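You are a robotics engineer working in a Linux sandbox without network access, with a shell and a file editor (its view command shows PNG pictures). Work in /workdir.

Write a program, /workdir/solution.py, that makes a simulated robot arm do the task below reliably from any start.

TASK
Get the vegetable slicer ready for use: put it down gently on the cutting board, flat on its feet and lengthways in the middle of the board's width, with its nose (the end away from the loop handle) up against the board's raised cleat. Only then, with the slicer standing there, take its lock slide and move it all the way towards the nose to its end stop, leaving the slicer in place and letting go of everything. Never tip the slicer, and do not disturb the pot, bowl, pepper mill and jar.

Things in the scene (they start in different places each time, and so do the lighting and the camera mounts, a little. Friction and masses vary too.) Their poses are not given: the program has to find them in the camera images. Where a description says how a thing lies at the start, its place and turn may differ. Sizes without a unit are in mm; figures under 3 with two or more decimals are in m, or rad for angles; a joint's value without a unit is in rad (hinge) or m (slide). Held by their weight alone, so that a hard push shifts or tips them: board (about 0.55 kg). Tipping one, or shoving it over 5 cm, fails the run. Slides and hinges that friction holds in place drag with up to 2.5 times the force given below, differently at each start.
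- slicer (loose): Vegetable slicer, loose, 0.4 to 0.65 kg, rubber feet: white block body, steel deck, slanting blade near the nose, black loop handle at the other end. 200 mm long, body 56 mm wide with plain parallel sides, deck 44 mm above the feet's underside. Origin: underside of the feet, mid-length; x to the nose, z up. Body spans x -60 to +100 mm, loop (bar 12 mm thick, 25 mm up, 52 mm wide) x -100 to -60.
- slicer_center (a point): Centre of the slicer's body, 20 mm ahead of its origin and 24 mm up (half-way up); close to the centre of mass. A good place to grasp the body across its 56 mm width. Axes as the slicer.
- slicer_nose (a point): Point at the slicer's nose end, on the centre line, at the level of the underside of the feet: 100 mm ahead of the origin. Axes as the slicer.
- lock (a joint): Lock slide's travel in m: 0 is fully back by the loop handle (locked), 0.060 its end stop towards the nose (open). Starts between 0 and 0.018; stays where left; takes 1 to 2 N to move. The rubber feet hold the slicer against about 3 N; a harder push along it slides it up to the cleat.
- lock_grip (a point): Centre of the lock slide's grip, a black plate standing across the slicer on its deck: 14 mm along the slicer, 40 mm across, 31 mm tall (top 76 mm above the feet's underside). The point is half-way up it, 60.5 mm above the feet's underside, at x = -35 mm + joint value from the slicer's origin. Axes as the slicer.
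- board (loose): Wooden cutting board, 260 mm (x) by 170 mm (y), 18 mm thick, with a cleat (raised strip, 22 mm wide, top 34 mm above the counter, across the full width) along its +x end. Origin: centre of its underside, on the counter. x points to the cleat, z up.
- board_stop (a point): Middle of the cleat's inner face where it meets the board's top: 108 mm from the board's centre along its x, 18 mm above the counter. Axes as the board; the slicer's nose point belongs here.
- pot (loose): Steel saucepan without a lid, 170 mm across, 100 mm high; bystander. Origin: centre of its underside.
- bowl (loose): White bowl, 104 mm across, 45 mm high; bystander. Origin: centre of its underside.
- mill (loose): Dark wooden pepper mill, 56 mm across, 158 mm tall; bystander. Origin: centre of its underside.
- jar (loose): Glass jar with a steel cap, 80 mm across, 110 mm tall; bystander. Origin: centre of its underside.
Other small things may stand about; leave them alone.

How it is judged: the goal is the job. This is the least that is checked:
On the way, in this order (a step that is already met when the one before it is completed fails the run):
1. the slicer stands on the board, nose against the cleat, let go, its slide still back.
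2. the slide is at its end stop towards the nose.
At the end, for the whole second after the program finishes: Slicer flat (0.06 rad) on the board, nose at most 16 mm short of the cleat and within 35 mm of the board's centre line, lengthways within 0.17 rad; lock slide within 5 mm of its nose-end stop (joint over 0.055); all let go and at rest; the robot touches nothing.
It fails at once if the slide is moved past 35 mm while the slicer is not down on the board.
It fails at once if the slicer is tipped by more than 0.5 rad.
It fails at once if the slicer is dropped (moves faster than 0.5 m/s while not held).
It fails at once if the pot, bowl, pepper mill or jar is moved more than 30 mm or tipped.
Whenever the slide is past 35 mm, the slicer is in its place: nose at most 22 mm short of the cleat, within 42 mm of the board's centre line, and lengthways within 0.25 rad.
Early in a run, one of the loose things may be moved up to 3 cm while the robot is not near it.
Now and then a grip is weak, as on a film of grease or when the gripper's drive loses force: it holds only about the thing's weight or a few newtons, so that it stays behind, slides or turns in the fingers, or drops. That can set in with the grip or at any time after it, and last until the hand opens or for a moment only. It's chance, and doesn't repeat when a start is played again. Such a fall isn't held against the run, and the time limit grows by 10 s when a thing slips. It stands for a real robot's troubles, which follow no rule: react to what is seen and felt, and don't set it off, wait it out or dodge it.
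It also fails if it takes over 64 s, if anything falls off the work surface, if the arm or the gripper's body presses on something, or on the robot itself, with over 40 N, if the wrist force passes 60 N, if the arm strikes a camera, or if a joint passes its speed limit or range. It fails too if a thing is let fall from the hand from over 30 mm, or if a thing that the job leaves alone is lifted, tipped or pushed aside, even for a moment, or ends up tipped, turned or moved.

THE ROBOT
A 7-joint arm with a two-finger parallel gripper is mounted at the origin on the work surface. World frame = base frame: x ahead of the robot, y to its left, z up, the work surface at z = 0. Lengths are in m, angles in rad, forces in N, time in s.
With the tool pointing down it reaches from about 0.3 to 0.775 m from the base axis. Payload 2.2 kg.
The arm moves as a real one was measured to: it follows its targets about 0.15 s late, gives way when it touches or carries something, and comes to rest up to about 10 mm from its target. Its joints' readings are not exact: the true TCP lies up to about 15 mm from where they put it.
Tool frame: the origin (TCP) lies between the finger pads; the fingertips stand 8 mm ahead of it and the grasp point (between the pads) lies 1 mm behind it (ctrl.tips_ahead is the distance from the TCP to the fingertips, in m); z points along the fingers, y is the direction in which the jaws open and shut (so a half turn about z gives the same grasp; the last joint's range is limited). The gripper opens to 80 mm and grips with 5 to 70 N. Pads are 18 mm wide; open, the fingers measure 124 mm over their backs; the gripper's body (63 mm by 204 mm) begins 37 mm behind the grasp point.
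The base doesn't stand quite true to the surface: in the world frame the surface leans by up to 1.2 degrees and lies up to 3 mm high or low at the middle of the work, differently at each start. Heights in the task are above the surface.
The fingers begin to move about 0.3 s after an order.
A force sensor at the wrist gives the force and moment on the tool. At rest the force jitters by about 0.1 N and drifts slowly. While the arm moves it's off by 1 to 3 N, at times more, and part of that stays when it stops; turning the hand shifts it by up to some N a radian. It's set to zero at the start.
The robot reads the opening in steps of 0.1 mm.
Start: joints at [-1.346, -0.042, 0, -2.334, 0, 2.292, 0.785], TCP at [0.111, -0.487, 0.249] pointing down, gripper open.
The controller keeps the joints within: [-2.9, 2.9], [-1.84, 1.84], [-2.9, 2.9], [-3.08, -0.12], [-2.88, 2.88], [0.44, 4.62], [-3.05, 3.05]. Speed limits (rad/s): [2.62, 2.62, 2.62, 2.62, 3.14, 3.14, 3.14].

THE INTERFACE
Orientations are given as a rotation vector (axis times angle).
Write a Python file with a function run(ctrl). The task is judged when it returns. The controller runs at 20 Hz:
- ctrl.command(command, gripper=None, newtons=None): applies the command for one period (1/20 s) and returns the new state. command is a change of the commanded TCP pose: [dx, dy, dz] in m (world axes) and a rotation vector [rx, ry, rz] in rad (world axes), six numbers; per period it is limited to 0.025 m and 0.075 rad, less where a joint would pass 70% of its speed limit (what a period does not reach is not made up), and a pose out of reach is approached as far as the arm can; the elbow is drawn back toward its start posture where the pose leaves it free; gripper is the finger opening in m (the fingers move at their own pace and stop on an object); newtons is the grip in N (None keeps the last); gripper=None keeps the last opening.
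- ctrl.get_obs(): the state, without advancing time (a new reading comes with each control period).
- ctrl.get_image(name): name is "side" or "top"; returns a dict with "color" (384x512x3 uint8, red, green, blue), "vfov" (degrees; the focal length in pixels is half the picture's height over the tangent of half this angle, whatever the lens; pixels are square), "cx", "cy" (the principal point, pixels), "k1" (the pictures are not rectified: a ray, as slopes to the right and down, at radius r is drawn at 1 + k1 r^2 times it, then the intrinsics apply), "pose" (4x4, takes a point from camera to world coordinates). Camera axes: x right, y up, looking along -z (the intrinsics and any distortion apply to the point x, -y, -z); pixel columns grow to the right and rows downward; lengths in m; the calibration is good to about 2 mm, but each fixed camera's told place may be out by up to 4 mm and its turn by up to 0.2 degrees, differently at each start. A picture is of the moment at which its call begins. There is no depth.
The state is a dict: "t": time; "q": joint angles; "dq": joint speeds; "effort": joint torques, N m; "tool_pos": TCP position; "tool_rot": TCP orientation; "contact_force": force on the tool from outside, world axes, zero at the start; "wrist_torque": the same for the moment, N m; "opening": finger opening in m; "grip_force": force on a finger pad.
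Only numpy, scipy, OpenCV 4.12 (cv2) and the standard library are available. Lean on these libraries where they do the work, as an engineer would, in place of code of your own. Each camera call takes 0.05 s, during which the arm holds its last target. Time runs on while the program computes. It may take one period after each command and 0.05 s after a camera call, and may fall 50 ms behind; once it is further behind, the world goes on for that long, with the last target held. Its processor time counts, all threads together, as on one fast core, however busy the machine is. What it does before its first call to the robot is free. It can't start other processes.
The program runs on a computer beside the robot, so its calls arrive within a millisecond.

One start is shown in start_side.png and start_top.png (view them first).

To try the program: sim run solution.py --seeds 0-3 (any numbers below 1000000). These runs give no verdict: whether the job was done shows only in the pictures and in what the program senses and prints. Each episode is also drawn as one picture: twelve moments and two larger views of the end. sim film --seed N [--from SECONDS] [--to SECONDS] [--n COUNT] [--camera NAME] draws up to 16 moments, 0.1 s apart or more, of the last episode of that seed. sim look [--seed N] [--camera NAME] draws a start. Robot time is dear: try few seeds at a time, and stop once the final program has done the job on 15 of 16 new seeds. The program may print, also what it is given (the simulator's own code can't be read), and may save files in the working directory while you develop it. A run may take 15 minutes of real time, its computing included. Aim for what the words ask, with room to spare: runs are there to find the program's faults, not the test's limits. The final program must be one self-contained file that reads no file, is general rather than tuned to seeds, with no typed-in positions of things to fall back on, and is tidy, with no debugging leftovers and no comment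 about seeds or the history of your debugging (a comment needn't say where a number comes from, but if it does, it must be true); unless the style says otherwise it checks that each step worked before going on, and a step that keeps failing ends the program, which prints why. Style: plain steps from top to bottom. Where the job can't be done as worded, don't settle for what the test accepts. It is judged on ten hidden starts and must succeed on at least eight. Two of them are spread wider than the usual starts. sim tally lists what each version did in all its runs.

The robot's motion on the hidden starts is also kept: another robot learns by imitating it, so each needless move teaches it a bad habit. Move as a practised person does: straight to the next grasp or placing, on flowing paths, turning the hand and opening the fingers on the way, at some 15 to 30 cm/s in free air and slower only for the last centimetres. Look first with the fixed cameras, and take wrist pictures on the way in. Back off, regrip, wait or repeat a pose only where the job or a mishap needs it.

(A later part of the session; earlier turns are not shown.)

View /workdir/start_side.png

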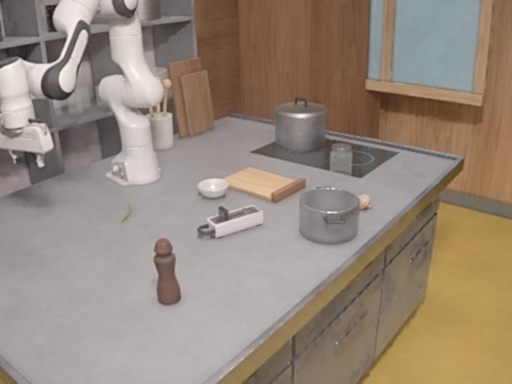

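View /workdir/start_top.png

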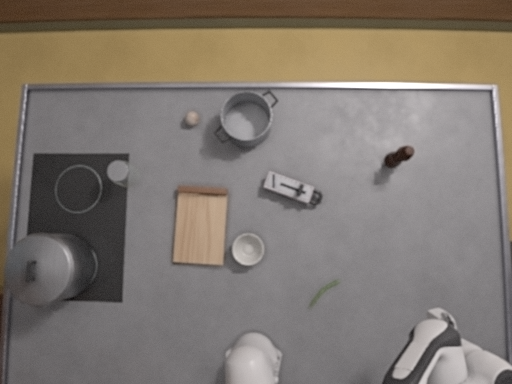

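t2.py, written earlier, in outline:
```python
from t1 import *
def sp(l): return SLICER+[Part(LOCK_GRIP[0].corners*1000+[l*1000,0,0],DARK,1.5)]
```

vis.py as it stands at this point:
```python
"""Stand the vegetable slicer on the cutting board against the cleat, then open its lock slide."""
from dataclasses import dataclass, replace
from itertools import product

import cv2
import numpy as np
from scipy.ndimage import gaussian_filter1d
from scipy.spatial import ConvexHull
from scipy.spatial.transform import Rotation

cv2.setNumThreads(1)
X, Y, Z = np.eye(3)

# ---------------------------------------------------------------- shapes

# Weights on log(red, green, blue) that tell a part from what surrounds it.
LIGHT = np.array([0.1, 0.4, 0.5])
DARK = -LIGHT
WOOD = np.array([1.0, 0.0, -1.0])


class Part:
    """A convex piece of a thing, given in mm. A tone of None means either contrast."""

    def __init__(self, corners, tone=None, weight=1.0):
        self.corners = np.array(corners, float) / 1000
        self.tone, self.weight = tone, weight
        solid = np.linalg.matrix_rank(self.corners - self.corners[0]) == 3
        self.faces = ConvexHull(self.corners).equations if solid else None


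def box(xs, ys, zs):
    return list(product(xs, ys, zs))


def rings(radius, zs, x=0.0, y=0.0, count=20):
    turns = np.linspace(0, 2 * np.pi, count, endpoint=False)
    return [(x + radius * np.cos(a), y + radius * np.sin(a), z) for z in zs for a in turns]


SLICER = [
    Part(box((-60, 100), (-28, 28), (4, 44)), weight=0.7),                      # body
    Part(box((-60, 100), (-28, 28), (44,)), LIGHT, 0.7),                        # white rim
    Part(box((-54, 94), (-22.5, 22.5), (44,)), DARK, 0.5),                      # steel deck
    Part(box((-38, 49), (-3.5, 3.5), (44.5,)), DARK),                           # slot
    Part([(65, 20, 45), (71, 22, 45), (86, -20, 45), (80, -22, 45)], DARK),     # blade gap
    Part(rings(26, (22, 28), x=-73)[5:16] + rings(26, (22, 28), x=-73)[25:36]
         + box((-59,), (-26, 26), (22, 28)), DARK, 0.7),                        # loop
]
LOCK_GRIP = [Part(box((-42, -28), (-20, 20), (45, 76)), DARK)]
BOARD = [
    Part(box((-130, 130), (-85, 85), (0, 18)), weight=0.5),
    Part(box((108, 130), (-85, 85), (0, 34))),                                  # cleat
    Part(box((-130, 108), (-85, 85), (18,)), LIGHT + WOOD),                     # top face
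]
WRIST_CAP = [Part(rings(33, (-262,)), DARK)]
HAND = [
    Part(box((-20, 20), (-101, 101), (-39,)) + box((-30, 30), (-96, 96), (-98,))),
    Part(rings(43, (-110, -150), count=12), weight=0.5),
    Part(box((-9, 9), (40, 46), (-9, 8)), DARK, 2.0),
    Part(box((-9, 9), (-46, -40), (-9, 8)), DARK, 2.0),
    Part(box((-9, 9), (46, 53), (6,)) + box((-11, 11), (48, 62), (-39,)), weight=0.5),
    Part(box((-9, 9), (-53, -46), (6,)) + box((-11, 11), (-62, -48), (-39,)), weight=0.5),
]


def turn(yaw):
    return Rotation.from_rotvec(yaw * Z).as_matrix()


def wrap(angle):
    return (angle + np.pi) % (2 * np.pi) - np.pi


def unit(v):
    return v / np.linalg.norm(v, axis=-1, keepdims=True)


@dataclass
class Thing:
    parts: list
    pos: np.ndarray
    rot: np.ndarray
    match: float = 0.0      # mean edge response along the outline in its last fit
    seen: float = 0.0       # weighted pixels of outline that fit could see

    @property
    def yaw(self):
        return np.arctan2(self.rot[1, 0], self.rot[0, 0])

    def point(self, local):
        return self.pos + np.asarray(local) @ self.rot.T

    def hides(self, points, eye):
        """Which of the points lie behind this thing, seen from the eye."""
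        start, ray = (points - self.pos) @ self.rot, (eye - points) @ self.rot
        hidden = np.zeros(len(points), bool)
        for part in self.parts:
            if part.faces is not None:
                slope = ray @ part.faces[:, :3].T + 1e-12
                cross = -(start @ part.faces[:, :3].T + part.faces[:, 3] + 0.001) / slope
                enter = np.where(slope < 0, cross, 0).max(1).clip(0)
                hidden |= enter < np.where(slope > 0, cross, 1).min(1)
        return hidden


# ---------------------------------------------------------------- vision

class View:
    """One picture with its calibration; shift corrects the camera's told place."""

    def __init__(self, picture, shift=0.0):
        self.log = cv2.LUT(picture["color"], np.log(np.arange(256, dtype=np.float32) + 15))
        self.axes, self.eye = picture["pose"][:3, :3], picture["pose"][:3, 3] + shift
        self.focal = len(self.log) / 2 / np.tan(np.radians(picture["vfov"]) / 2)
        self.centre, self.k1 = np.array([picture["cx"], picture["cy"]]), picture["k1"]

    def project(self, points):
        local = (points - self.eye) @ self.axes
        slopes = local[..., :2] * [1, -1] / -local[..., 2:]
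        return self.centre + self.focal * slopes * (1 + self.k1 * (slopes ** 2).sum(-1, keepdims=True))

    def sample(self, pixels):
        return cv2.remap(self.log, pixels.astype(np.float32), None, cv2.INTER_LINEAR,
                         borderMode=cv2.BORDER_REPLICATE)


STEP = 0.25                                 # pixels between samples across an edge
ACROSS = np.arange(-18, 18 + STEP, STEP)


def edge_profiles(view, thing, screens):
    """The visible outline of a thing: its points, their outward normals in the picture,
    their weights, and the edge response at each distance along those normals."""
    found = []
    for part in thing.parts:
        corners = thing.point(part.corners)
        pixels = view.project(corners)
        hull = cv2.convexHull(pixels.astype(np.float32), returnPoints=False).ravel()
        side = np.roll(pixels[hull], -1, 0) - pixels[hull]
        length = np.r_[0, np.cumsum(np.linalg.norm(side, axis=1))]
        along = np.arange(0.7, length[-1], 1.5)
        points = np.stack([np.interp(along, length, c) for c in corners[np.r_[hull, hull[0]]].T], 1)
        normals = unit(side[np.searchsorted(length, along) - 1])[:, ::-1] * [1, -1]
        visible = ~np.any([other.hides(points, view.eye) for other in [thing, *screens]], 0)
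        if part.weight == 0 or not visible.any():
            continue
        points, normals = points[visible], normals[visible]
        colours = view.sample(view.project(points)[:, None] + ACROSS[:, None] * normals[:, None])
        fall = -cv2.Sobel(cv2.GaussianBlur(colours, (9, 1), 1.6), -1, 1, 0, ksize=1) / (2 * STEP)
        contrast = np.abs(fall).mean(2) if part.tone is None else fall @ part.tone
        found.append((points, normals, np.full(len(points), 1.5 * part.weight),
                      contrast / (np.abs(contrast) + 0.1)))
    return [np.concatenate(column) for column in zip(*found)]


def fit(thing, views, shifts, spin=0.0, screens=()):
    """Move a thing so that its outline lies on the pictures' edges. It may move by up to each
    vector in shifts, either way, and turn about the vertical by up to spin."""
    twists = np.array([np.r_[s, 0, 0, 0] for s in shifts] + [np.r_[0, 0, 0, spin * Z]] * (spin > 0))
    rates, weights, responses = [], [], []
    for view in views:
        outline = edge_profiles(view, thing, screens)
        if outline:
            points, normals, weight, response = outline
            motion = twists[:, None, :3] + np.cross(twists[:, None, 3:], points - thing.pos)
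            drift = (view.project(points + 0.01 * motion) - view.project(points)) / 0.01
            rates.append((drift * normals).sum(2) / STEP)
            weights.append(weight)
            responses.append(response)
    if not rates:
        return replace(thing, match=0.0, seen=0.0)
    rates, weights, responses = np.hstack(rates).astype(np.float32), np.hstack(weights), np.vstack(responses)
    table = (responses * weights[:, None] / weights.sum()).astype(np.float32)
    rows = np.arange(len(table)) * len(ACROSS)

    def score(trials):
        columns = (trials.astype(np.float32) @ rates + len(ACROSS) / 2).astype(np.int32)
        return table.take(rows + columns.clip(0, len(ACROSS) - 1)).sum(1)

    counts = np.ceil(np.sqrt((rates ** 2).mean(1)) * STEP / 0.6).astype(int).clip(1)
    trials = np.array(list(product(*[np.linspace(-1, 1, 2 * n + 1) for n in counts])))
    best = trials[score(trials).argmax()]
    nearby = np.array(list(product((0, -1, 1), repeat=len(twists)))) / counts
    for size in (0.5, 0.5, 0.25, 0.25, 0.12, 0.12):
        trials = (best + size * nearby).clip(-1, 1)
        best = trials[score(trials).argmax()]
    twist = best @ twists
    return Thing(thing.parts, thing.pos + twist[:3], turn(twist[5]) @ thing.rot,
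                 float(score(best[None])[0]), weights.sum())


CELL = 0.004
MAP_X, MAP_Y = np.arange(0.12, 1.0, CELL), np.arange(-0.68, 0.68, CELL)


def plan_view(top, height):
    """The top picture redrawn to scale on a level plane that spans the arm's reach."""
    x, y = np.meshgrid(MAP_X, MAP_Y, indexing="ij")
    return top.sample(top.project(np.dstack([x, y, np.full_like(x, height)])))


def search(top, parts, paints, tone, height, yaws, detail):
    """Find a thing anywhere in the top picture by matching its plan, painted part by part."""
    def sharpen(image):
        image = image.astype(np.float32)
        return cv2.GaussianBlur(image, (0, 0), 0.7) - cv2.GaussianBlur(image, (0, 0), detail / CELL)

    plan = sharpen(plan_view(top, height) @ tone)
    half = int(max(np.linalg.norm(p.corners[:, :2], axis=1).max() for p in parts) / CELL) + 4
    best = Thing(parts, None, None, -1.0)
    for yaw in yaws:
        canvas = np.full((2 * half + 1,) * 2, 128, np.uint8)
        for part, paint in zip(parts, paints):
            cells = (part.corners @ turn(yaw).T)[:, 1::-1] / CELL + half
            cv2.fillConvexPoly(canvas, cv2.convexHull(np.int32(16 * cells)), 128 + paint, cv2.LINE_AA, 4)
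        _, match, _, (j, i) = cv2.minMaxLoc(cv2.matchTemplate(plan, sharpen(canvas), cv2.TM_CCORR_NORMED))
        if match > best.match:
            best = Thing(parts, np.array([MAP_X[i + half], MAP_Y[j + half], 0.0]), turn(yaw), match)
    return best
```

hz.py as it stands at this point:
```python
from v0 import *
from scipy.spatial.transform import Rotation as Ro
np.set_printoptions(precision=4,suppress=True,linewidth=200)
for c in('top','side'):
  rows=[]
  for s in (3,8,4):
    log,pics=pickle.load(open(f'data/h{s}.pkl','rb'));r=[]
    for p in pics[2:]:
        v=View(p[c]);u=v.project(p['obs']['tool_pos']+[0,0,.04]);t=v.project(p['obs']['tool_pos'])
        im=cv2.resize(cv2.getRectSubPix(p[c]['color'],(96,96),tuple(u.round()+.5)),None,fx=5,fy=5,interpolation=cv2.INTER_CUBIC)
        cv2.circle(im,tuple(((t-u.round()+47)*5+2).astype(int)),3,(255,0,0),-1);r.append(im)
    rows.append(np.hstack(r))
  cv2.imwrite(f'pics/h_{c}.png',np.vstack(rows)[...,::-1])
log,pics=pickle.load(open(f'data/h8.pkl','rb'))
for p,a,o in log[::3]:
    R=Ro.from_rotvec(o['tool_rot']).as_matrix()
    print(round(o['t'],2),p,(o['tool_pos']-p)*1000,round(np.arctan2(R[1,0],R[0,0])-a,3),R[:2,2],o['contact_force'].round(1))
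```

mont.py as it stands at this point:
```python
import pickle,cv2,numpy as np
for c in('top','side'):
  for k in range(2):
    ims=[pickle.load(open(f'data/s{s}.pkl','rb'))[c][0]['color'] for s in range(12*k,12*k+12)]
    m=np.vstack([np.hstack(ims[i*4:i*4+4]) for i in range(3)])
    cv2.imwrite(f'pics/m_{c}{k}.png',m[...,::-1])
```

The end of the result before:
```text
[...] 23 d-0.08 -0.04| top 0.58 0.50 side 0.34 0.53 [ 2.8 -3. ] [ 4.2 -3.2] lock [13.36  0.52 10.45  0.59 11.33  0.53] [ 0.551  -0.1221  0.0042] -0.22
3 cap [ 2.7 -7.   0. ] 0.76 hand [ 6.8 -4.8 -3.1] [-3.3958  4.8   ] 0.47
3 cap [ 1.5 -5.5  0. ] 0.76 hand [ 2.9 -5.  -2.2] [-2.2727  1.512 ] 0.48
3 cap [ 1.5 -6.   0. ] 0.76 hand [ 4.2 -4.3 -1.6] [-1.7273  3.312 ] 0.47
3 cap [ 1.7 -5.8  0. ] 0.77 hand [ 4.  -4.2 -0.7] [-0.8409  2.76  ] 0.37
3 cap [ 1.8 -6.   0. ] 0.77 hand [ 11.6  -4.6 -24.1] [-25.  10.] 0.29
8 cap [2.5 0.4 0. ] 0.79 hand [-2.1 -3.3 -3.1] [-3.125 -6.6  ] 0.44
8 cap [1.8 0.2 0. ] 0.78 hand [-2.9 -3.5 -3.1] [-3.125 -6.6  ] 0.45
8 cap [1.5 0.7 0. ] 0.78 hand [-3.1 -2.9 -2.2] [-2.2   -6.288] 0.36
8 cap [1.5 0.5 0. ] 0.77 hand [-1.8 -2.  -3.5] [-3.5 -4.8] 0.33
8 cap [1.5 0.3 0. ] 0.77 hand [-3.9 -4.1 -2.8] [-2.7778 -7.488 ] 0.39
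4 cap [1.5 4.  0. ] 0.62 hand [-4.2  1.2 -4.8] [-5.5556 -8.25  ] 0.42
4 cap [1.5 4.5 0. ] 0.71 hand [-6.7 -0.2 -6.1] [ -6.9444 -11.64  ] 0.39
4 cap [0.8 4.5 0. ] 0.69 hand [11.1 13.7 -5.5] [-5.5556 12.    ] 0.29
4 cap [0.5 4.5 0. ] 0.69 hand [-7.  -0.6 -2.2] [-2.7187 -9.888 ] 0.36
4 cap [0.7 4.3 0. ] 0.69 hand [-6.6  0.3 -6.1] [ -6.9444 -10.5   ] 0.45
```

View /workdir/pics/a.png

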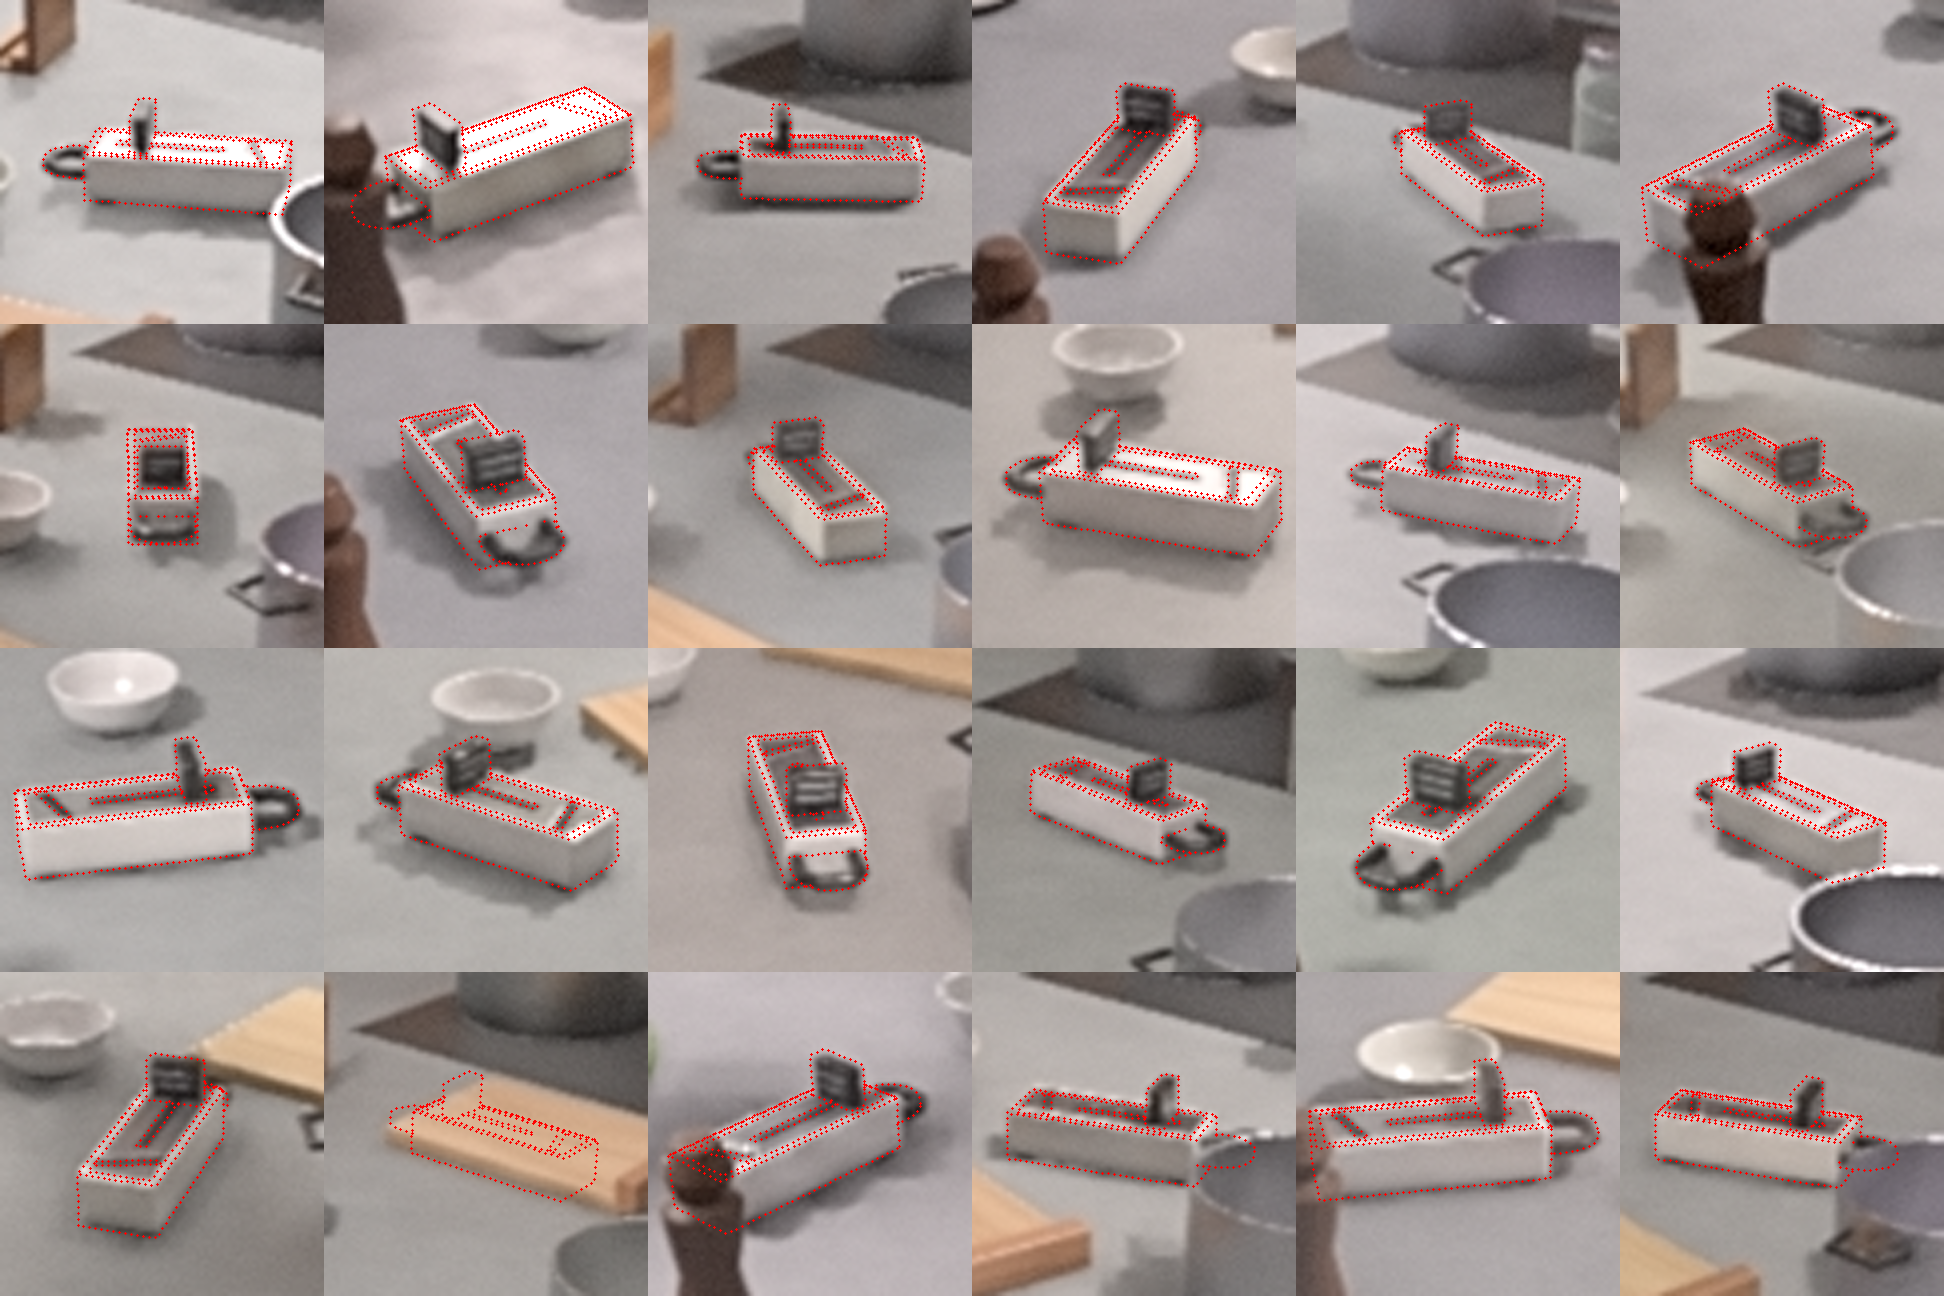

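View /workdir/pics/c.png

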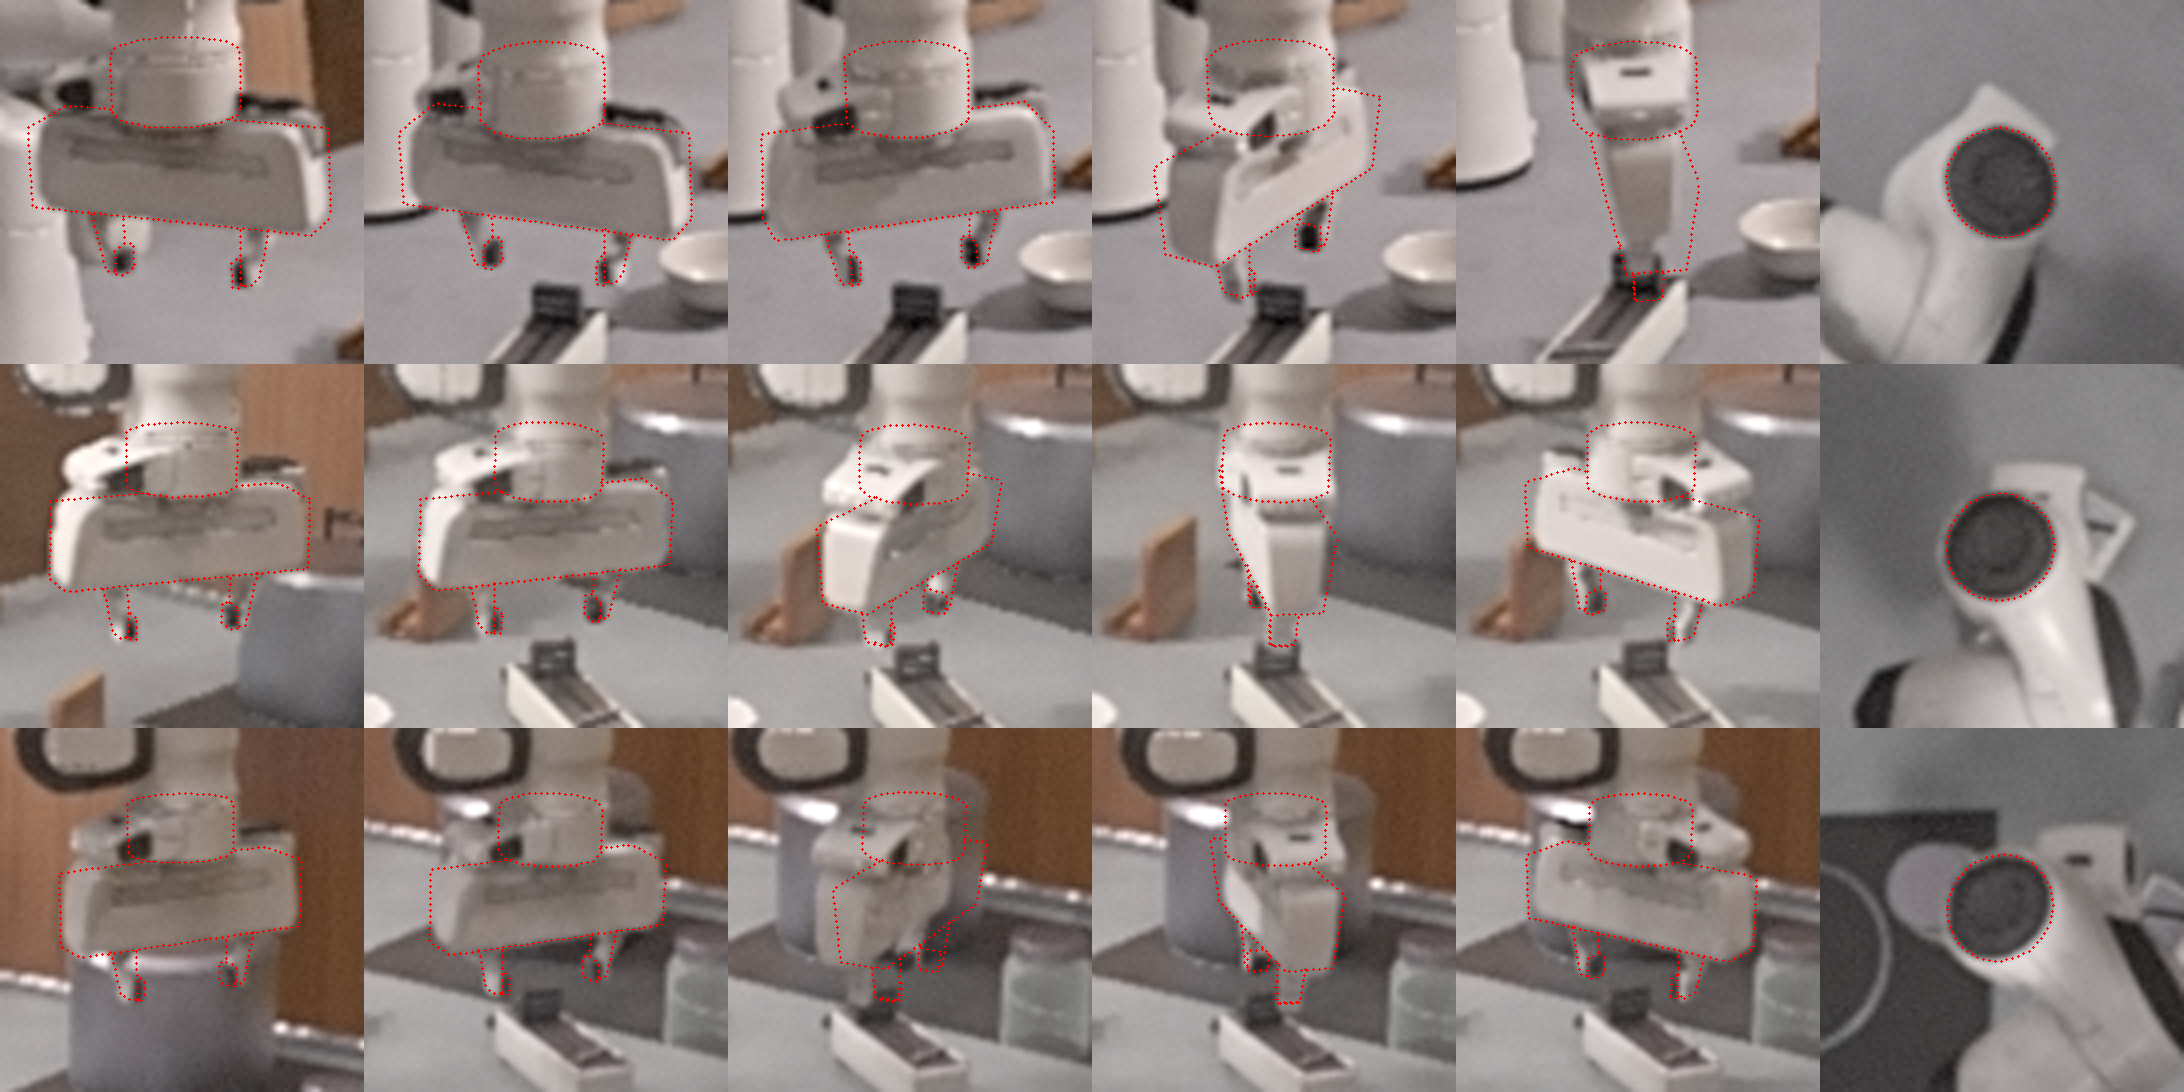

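```bash
cd /workdir; python3 - <<'E'
s=open('vis.py').read()
s=s.replace('''    def sample(self, pixels):
        return cv2.remap(self.log, pixels.astype(np.float32), None, cv2.INTER_LINEAR,
                         borderMode=cv2.BORDER_REPLICATE)
''','''    def sample(self, pixels):
        return cv2.remap(self.log, pixels.astype(np.float32), None, cv2.INTER_LINEAR,
                         borderMode=cv2.BORDER_REPLICATE)

    def fall(self, lines):
        """How fast each colour falls, per pixel, along lines sampled every STEP pixels."""
        return -cv2.Sobel(cv2.GaussianBlur(self.sample(lines), (9, 1), 1.6), -1, 1, 0, ksize=1) / (2 * STEP)
''')
s=s.replace('''        colours = view.sample(view.project(points)[:, None] + ACROSS[:, None] * normals[:, None])
        fall = -cv2.Sobel(cv2.GaussianBlur(colours, (9, 1), 1.6), -1, 1, 0, ksize=1) / (2 * STEP)
        contrast = np.abs(fall).mean(2) if part.tone is None else fall @ part.tone
''','''        lines = view.project(points)[:, None] + ACROSS[:, None] * normals[:, None]
        fall = view.fall(lines)
        contrast = np.abs(fall) @ GREY if part.tone is None else fall @ part.tone
        if backdrop:
            change = np.abs(fall - backdrop.fall(lines)) @ GREY
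            contrast = contrast.clip(-change, change)
''')
s=s.replace("def edge_profiles(view, thing, screens):","def edge_profiles(view, thing, screens, backdrop=None):")
s=s.replace("screens=()):","screens=(), backdrop=None):").replace("edge_profiles(view, thing, screens)\n","edge_profiles(view, thing, screens, backdrop)\n")
s=s.replace("DARK = -LIGHT","DARK = -LIGHT\nGREY = np.ones(3) / 3")
open('vis.py','w').write(s)
E
cat > t3.py <<'E'
from t2 import *
D=[]
for s in (3,8,4):
    log,pics=pickle.load(open(f'data/h{s}.pkl','rb'))
    top,side0,((sl,us,ks),_),_,_=first(pics[0]); r=side0.axes[:,0]
    for i,p in enumerate(pics[1:]):
        o=p['obs'];R=Rotation.from_rotvec(o['tool_rot']).as_matrix()
        D.append((s,p,o['tool_pos'],R,View(p['top']),View(p['side'],-ks[1]*r),side0,r))
def hand(k):
    return [Part(box((-k[0],k[0]),(-k[1],k[2]),(-k[3],))+box((-k[4],k[4]),(-k[5],k[6]),(-k[7],))+box((-k[8],k[8]),(-k[9],k[10]),(-k[11],))),
      Part(rings(k[12],(-k[13],-k[14]),count=12),weight=.5),
      Part(box((-9,9),(40,k[15]),(-9,8)),DARK,2),Part(box((-9,9),(-k[15],-40),(-9,8)),DARK,2),
      Part(box((-9,9),(k[15],k[16]),(7,))+box((-11,11),(k[17],k[18]),(-39,)),weight=.7),
      Part(box((-9,9),(-k[15],-k[16]),(7,))+box((-11,11),(-k[17],-k[18]),(-39,)),weight=.7),
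      Part(box((-k[19],k[19]),(k[20],40*np.sign(k[20])),(-k[21],-k[22])),weight=.7)]
def run(k,H,rad,show=False,span=1):
    tot=0;A=[]
    for s,p,pos,R,top,side,bg,r in D:
        key=(id(p),H)
        if key not in C: C[key]=fit(Thing([Part(rings(rad,(-H,)),DARK)],pos,R),[top],[.025*X,.025*Y])
        c=C[key]; ray=unit(top.eye-c.point([0,0,-H/1e3]))
        h=fit(Thing(hand(k),c.pos,R),[side],[.022*ray,.008*r] if show else [.009*ray,.004*r],backdrop=bg); tot+=h.match
        if show:
            print(s,'cap %.2f'%c.match,((h.pos-pos)*1e3).round(1),np.linalg.lstsq(np.c_[ray,r],h.pos-c.pos,rcond=None)[0]*1e3,round(h.match,2))
            A.append(draw(p['side'],side,[h,Thing(c.parts,h.pos,R)],h.pos+.14*Z,65,3))
    if show: sheet(A,5,'c')
    return tot/len(D)
C={}
k=np.array([18,100,100,39, 24,97,97,80, 24,90,90,98, 42,110,150, 46,53,48,62, 28,92,108,130.])
k2=k.copy();k2[20]*=-1
print(run(k,290,32),run(k2,290,32))
if run(k2,290,32)>run(k,290,32):k=k2
best=run(k,290,32)
for st in (3,2,1):
  for i in range(len(k)):
    for sg in(1,-1):
      for _ in range(3):
        kk=k.copy();kk[i]+=sg*st;m=run(kk,290,32)
        if m>best+2e-4:best,k=m,kk
        else:break
  print(best,k)
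for rad in(30,31,32,33): print(rad,np.mean([fit(Thing([Part(rings(rad,(-290,)),DARK)],d[2],d[3]),[d[4]],[.025*X,.025*Y]).match for d in D]))
run(k,290,32,True)
E
OMP_NUM_THREADS=1 python3 t3.py
```

View /workdir/pics/c.png

```text
0.4125654319922129 0.3978396018346151
0.43779134154319765 [ 18.  94. 100.  39.  21.  97.  97.  83.  21.  90.  90. 104.  45. 110. 159.  46.  56.  51.  65.  25.  86. 111. 130.]
0.44114404718081157 [ 20.  94. 100.  39.  21.  97.  97.  83.  21.  90.  90. 104.  45. 110. 163.  46.  54.  51.  65.  25.  86. 111. 130.]
0.4470627764860789 [ 19.  94.  99.  38.  20.  97.  97.  83.  21.  90.  90. 104.  45. 110. 163.  45.  54.  53.  66.  27.  87. 111. 131.]
30 0.7323293924331665
31 0.7544140259424845
32 0.7240901668866475
33 0.6575201968352
3 cap 0.76 [ 3.   1.5 -5.2] [-5.5   3.74] 0.47
3 cap 0.76 [ 0.3  0.6 -4. ] [-4.114  1.5  ] 0.5
3 cap 0.77 [ 0.7  0.9 -4. ] [-4.114  2.   ] 0.5
3 cap 0.78 [-0.4  0.1 -2.9] [-3.036  0.76 ] 0.45
3 cap 0.77 [-3.8  1.4 11.9] [12.2222 -2.    ] 0.34
8 cap 0.78 [-1.6 -3.8 -1.8] [-1.8578 -0.32  ] 0.47
8 cap 0.77 [-2.9 -4.  -3.6] [-3.6667 -0.9867] 0.46
8 cap 0.77 [-4.  -4.6 -2.7] [-2.75 -2.5 ] 0.43
8 cap 0.76 [-1.3 -2.6 -4.6] [-4.7143  1.26  ] 0.42
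8 cap 0.76 [-2.5 -3.9 -1. ] [-1.0175 -0.    ] 0.48
4 cap 0.55 [-0.5 -4.5 -2.3] [-2.3925  3.68  ] 0.45
4 cap 0.68 [-1.4 -3.3 -2. ] [-2.0625  3.3333] 0.4
4 cap 0.65 [-3.7 -4.3 -3.8] [-4.125  0.   ] 0.38
4 cap 0.63 [-1.9 -2.7 -5.2] [-5.5  3. ] 0.44
4 cap 0.66 [-2.6 -4.4 -4.2] [-4.455   1.3333] 0.5
```

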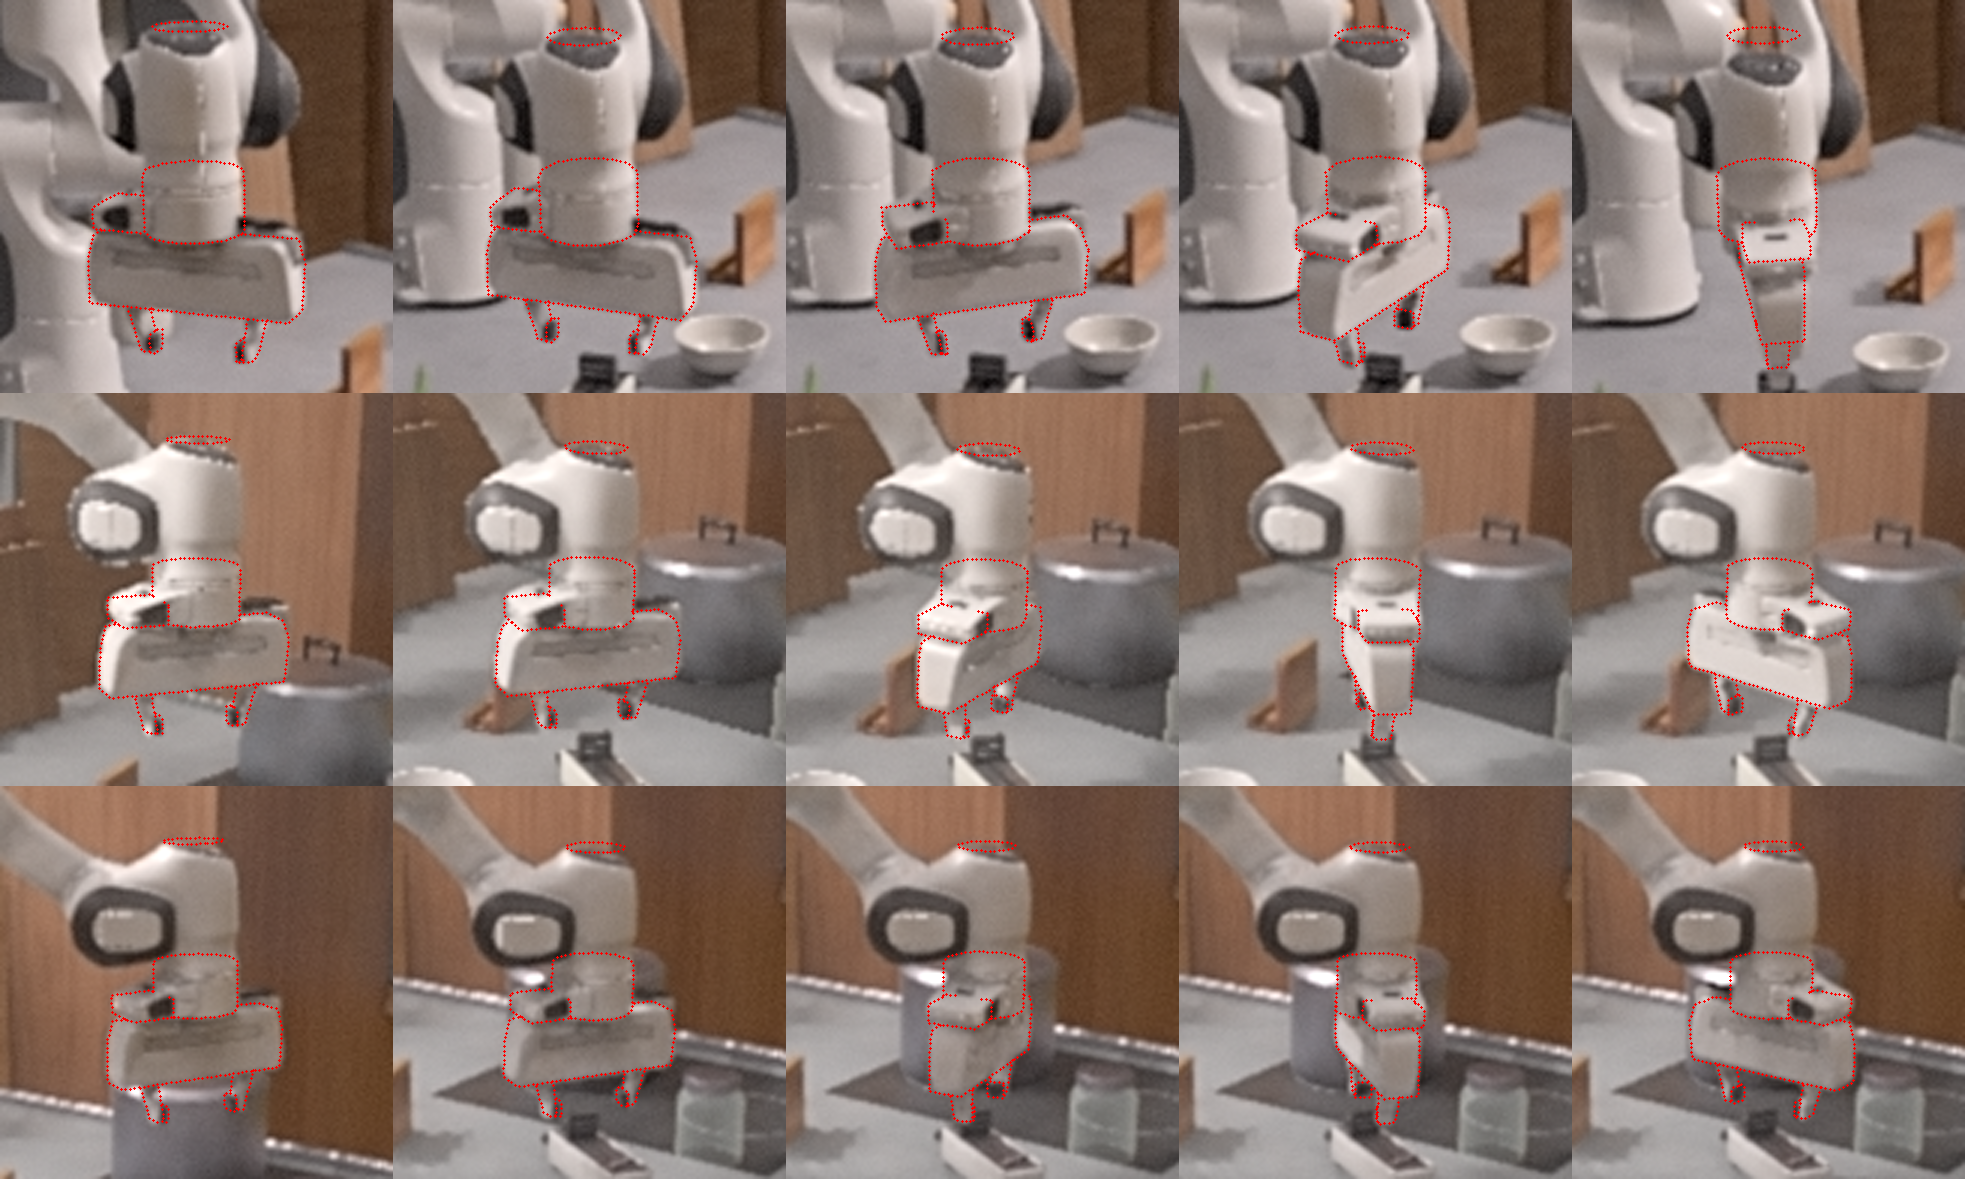

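```bash
cd /workdir; cat > t4.py <<'E'
exec(open('t3.py').read().split('C={}')[0])
from scipy.optimize import minimize
k=np.array([19,96,99,38,21,97,97,83,21,90,90,104,45,110,163,45,54,52,65,27,87,111,131.])
H=hand(k)
def cap(c,q7):
    P=np.array(rings(1,(0,)))*[c[0],c[1],0]; P[:,2]=-c[2]+c[3]*P[:,0]/30; P[:,:2]+=c[4:6]
    return Part(P@turn(-(q7-np.pi/4)).T,DARK)
def run(c,show=False):
    tot=0;A=[]
    for s,p,pos,R,top,side,bg,r in D:
        C=cap(c,p['obs']['q'][6])
        t=fit(Thing([C],pos,R),[top],[.012*X,.012*Y]); ray=unit(top.eye-t.point([0,0,-.28]))
        h=fit(Thing(H+[C],t.pos,R),[side],[(.022 if show else .008)*ray,.005*r],backdrop=bg)
        e=np.linalg.lstsq(np.c_[ray,r],h.pos-t.pos,rcond=None)[0]*1e3
        tot+=h.match+.3*t.match-.002*abs(e[1])
        if show:
            print(s,'cap %.2f'%t.match,((h.pos-pos)*1e3).round(1),e,round(h.match,2));A.append(draw(p['side'],side,[h],h.pos+.14*Z,65,3))
    if show: sheet(A,5,'c')
    return tot/len(D)
c=np.array([31.5,31,281,8,0,0.]);best=run(c)
for st in (2,1,1,.5):
  for i in range(6):
    for sg in(1,-1):
      for _ in range(4):
        kk=c.copy();kk[i]+=sg*st;m=run(kk)
        if m>best+2e-4:best,c=m,kk
        else:break
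  print(best,c)
run(c,True)
E
OMP_NUM_THREADS=1 python3 t4.py
cat > t5.py <<'E'
from t2 import *
def plan(top,h): return plan_view(top,h)
TH={'pot':([Part(rings(85,(100,),count=32)),Part(rings(83,(0,100),count=32),weight=.5)],.085,.1),
 'bowl':([Part(rings(52,(45,)),LIGHT),Part(rings(52,(45,))+rings(25,(0,)),weight=.3)],.052,.045),
 'jar':([Part(rings(35,(98,110))),Part(rings(40,(0,85)),weight=.3)],.035,.11),
 'mill':([Part(rings(28,(0,))+rings(24,(115,)),DARK+.5*WOOD),Part(rings(20,(128,145))+rings(8,(158,)),DARK+.5*WOOD)],.020,.14)}
A=[]
for s in range(24):
    d=pickle.load(open(f'data/s{s}.pkl','rb'));top,side=View(d['top'][0]),View(d['side'][0]);im=d['top'][0]['color'].copy();t0=time.time();o=[]
    for n,(parts,r,h) in TH.items():
        g=np.uint8((plan(top,h)@LIGHT*100-310).clip(0,255))
        cs=cv2.HoughCircles(g,cv2.HOUGH_GRADIENT,1,r/CELL*1.5,param1=60,param2=6,minRadius=int(r/CELL-1),maxRadius=int(r/CELL+2))
        c=[fit(Thing(parts,np.array([MAP_X[int(i)],MAP_Y[int(j)],0]),np.eye(3)),[top,side],[.012*X,.012*Y]) for j,i,_ in cs[0,:8]]
        m=np.argsort([-x.match for x in c]);b=c[m[0]];o.append('%s #%d %.2f/%.2f %s'%(n,m[0],b.match,c[m[1]].match if len(m)>1 else 0,b.pos[:2].round(2)))
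        for p in top.project(edge_profiles(top,b,[])[0]): im[int(p[1]+.5)%384,int(p[0]+.5)%512]=(255,0,0)
    print(s,*o,round(time.time()-t0,2));A.append(im[70:320,50:440])
sheet(A,5,'a')
E
OMP_NUM_THREADS=1 python3 t5.py
```

View /workdir/pics/a.png

```text
0.6560148489030202 [ 33.5  31.  281.    8.    2.    0. ]
0.6670587104066212 [ 32.5  32.  280.    7.    2.    0. ]
0.6670587104066212 [ 32.5  32.  280.    7.    2.    0. ]
0.6690837160778045 [ 32.5  32.  279.5   6.5   2.5   0.5]
3 cap 0.78 [ 3.   0.2 -5.7] [-6.     4.375] 0.47
3 cap 0.78 [ 0.1 -0.  -4.5] [-4.664  2.5  ] 0.51
3 cap 0.78 [ 0.6 -0.1 -3.9] [-4.114  2.825] 0.5
3 cap 0.78 [ 0.2 -0.5 -4.5] [-4.686  2.3  ] 0.45
3 cap 0.78 [ 1.6  0.3 -5.3] [-5.5   3.95] 0.37
8 cap 0.79 [-2.3 -2.6 -2.4] [-2.4444 -0.625 ] 0.46
8 cap 0.79 [-3.8 -3.  -3.3] [-3.3733 -1.575 ] 0.45
8 cap 0.78 [-4.8 -3.4 -2.7] [-2.7622 -2.5   ] 0.41
8 cap 0.78 [-1.7 -1.5 -4.4] [-4.455  1.25 ] 0.42
8 cap 0.78 [-3.3 -2.6 -1.2] [-1.2222 -0.    ] 0.46
4 cap 0.72 [-2.1 -2.1 -2.2] [-2.3925  0.625 ] 0.43
4 cap 0.78 [-2.9 -0.9 -3.8] [-4.125  0.3  ] 0.41
4 cap 0.77 [-4.7 -2.3 -3.5] [-3.795 -1.85 ] 0.38
4 cap 0.77 [-3.6 -1.1 -4.4] [-4.7143  0.    ] 0.42
4 cap 0.77 [-4.6 -1.8 -4.4] [-4.8125 -1.25  ] 0.46
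0 pot #0 0.58/0.41 [ 0.79 -0.02] bowl #0 0.39/0.20 [ 0.41 -0.05] jar #0 0.45/0.33 [0.59 0.46] mill #0 0.27/0.17 [ 0.79 -0.11] 0.17
1 pot #0 0.41/0.36 [ 0.79 -0.05] bowl #0 0.42/0.20 [0.34 0.03] jar #0 0.47/0.29 [0.6  0.48] mill #4 0.39/0.14 [ 0.6  -0.48] 0.21
2 pot #0 0.50/0.27 [ 0.81 -0.02] bowl #0 0.47/0.19 [0.36 0.01] jar #0 0.52/0.40 [0.63 0.5 ] mill #3 0.16/0.15 [ 0.6  -0.42] 0.2
3 pot #0 0.47/0.28 [ 0.8  -0.01] bowl #0 0.29/0.18 [0.41 0.03] jar #3 0.49/0.36 [0.61 0.43] mill #6 0.23/0.21 [0.25 0.21] 0.18
4 pot #0 0.39/0.35 [0.53 0.57] bowl #0 0.37/0.20 [ 0.42 -0.  ] jar #4 0.51/0.32 [0.59 0.46] mill #1 0.48/0.14 [ 0.57 -0.45] 0.18
5 pot #0 0.55/0.32 [0.77 0.02] bowl #0 0.48/0.18 [0.39 0.01] jar #0 0.40/0.35 [0.62 0.46] mill #2 0.37/0.22 [ 0.65 -0.47] 0.18
6 pot #0 0.46/0.41 [0.78 0.04] bowl #0 0.37/0.17 [0.41 0.04] jar #1 0.46/0.33 [0.54 0.43] mill #4 0.47/0.16 [ 0.63 -0.42] 0.17
7 pot #1 0.54/0.43 [ 0.77 -0.03] bowl #0 0.52/0.20 [0.38 0.03] jar #2 0.41/0.30 [0.61 0.45] mill #4 0.48/0.17 [ 0.61 -0.46] 0.18
8 pot #0 0.37/0.33 [0.79 0.01] bowl #0 0.51/0.16 [ 0.38 -0.02] jar #0 0.53/0.32 [0.55 0.47] mill #7 0.52/0.14 [ 0.62 -0.44] 0.17
9 pot #0 0.49/0.33 [0.78 0.  ] bowl #0 0.39/0.23 [0.37 0.01] jar #1 0.39/0.31 [0.66 0.44] mill #6 0.51/0.23 [ 0.62 -0.45] 0.17
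10 pot #0 0.47/0.43 [ 0.79 -0.01] bowl #0 0.33/0.18 [0.36 0.01] jar #0 0.46/0.34 [0.61 0.5 ] mill #4 0.46/0.17 [ 0.59 -0.43] 0.18
11 pot #0 0.35/0.24 [0.53 0.57] bowl #0 0.43/0.21 [ 0.38 -0.  ] jar #0 0.51/0.26 [0.59 0.44] mill #6 0.37/0.21 [ 0.65 -0.48] 0.17
12 pot #1 0.42/0.34 [ 0.78 -0.01] bowl #0 0.50/0.17 [ 0.41 -0.03] jar #0 0.45/0.34 [0.64 0.49] mill #3 0.18/0.13 [ 0.6  -0.37] 0.17
13 pot #0 0.48/0.25 [ 0.79 -0.02] bowl #0 0.36/0.18 [0.41 0.02] jar #0 0.44/0.32 [0.64 0.42] mill #1 0.50/0.23 [ 0.65 -0.45] 0.17
14 pot #0 0.45/0.33 [ 0.81 -0.02] bowl #0 0.42/0.19 [0.34 0.03] jar #0 0.51/0.32 [0.61 0.49] mill #5 0.22/0.14 [0.21 0.29] 0.19
15 pot #0 0.42/0.39 [0.81 0.01] bowl #0 0.50/0.20 [ 0.39 -0.02] jar #0 0.51/0.34 [0.59 0.47] mill #1 0.38/0.14 [ 0.59 -0.44] 0.21
16 pot #0 0.44/0.37 [0.8  0.01] bowl #1 0.32/0.18 [ 0.38 -0.01] jar #2 0.46/0.33 [0.62 0.48] mill #4 0.64/0.22 [ 0.64 -0.42] 0.19
17 pot #0 0.40/0.34 [0.53 0.59] bowl #0 0.41/0.20 [ 0.36 -0.03] jar #0 0.42/0.33 [0.61 0.47] mill #2 0.37/0.13 [ 0.55 -0.48] 0.2
18 pot #1 0.48/0.42 [ 0.77 -0.04] bowl #0 0.50/0.20 [ 0.36 -0.03] jar #1 0.42/0.31 [0.59 0.39] mill #6 0.58/0.16 [ 0.64 -0.46] 0.21
19 pot #1 0.47/0.38 [0.82 0.  ] bowl #0 0.50/0.21 [0.42 0.01] jar #0 0.40/0.30 [0.64 0.5 ] mill #6 0.30/0.25 [ 0.6  -0.43] 0.21
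20 pot #0 0.44/0.33 [ 0.81 -0.01] bowl #1 0.38/0.18 [ 0.4  -0.02] jar #0 0.51/0.31 [0.58 0.44] mill #6 0.48/0.15 [ 0.59 -0.48] 0.2
21 pot #2 0.33/0.31 [0.54 0.58] bowl #0 0.40/0.23 [0.3  0.16] jar #0 0.40/0.31 [0.57 0.44] mill #1 0.52/0.18 [ 0.66 -0.41] 0.23
22 pot #0 0.47/0.34 [ 0.81 -0.02] bowl #7 0.19/0.18 [0.58 0.46] jar #0 0.51/0.32 [0.57 0.46] mill #4 0.19/0.14 [ 0.6  -0.37] 0.21
23 pot #1 0.52/0.34 [0.8  0.02] bowl #0 0.53/0.22 [ 0.37 -0.02] jar #0 0.48/0.34 [0.58 0.47] mill #3 0.56/0.14 [ 0.65 -0.44] 0.21
```

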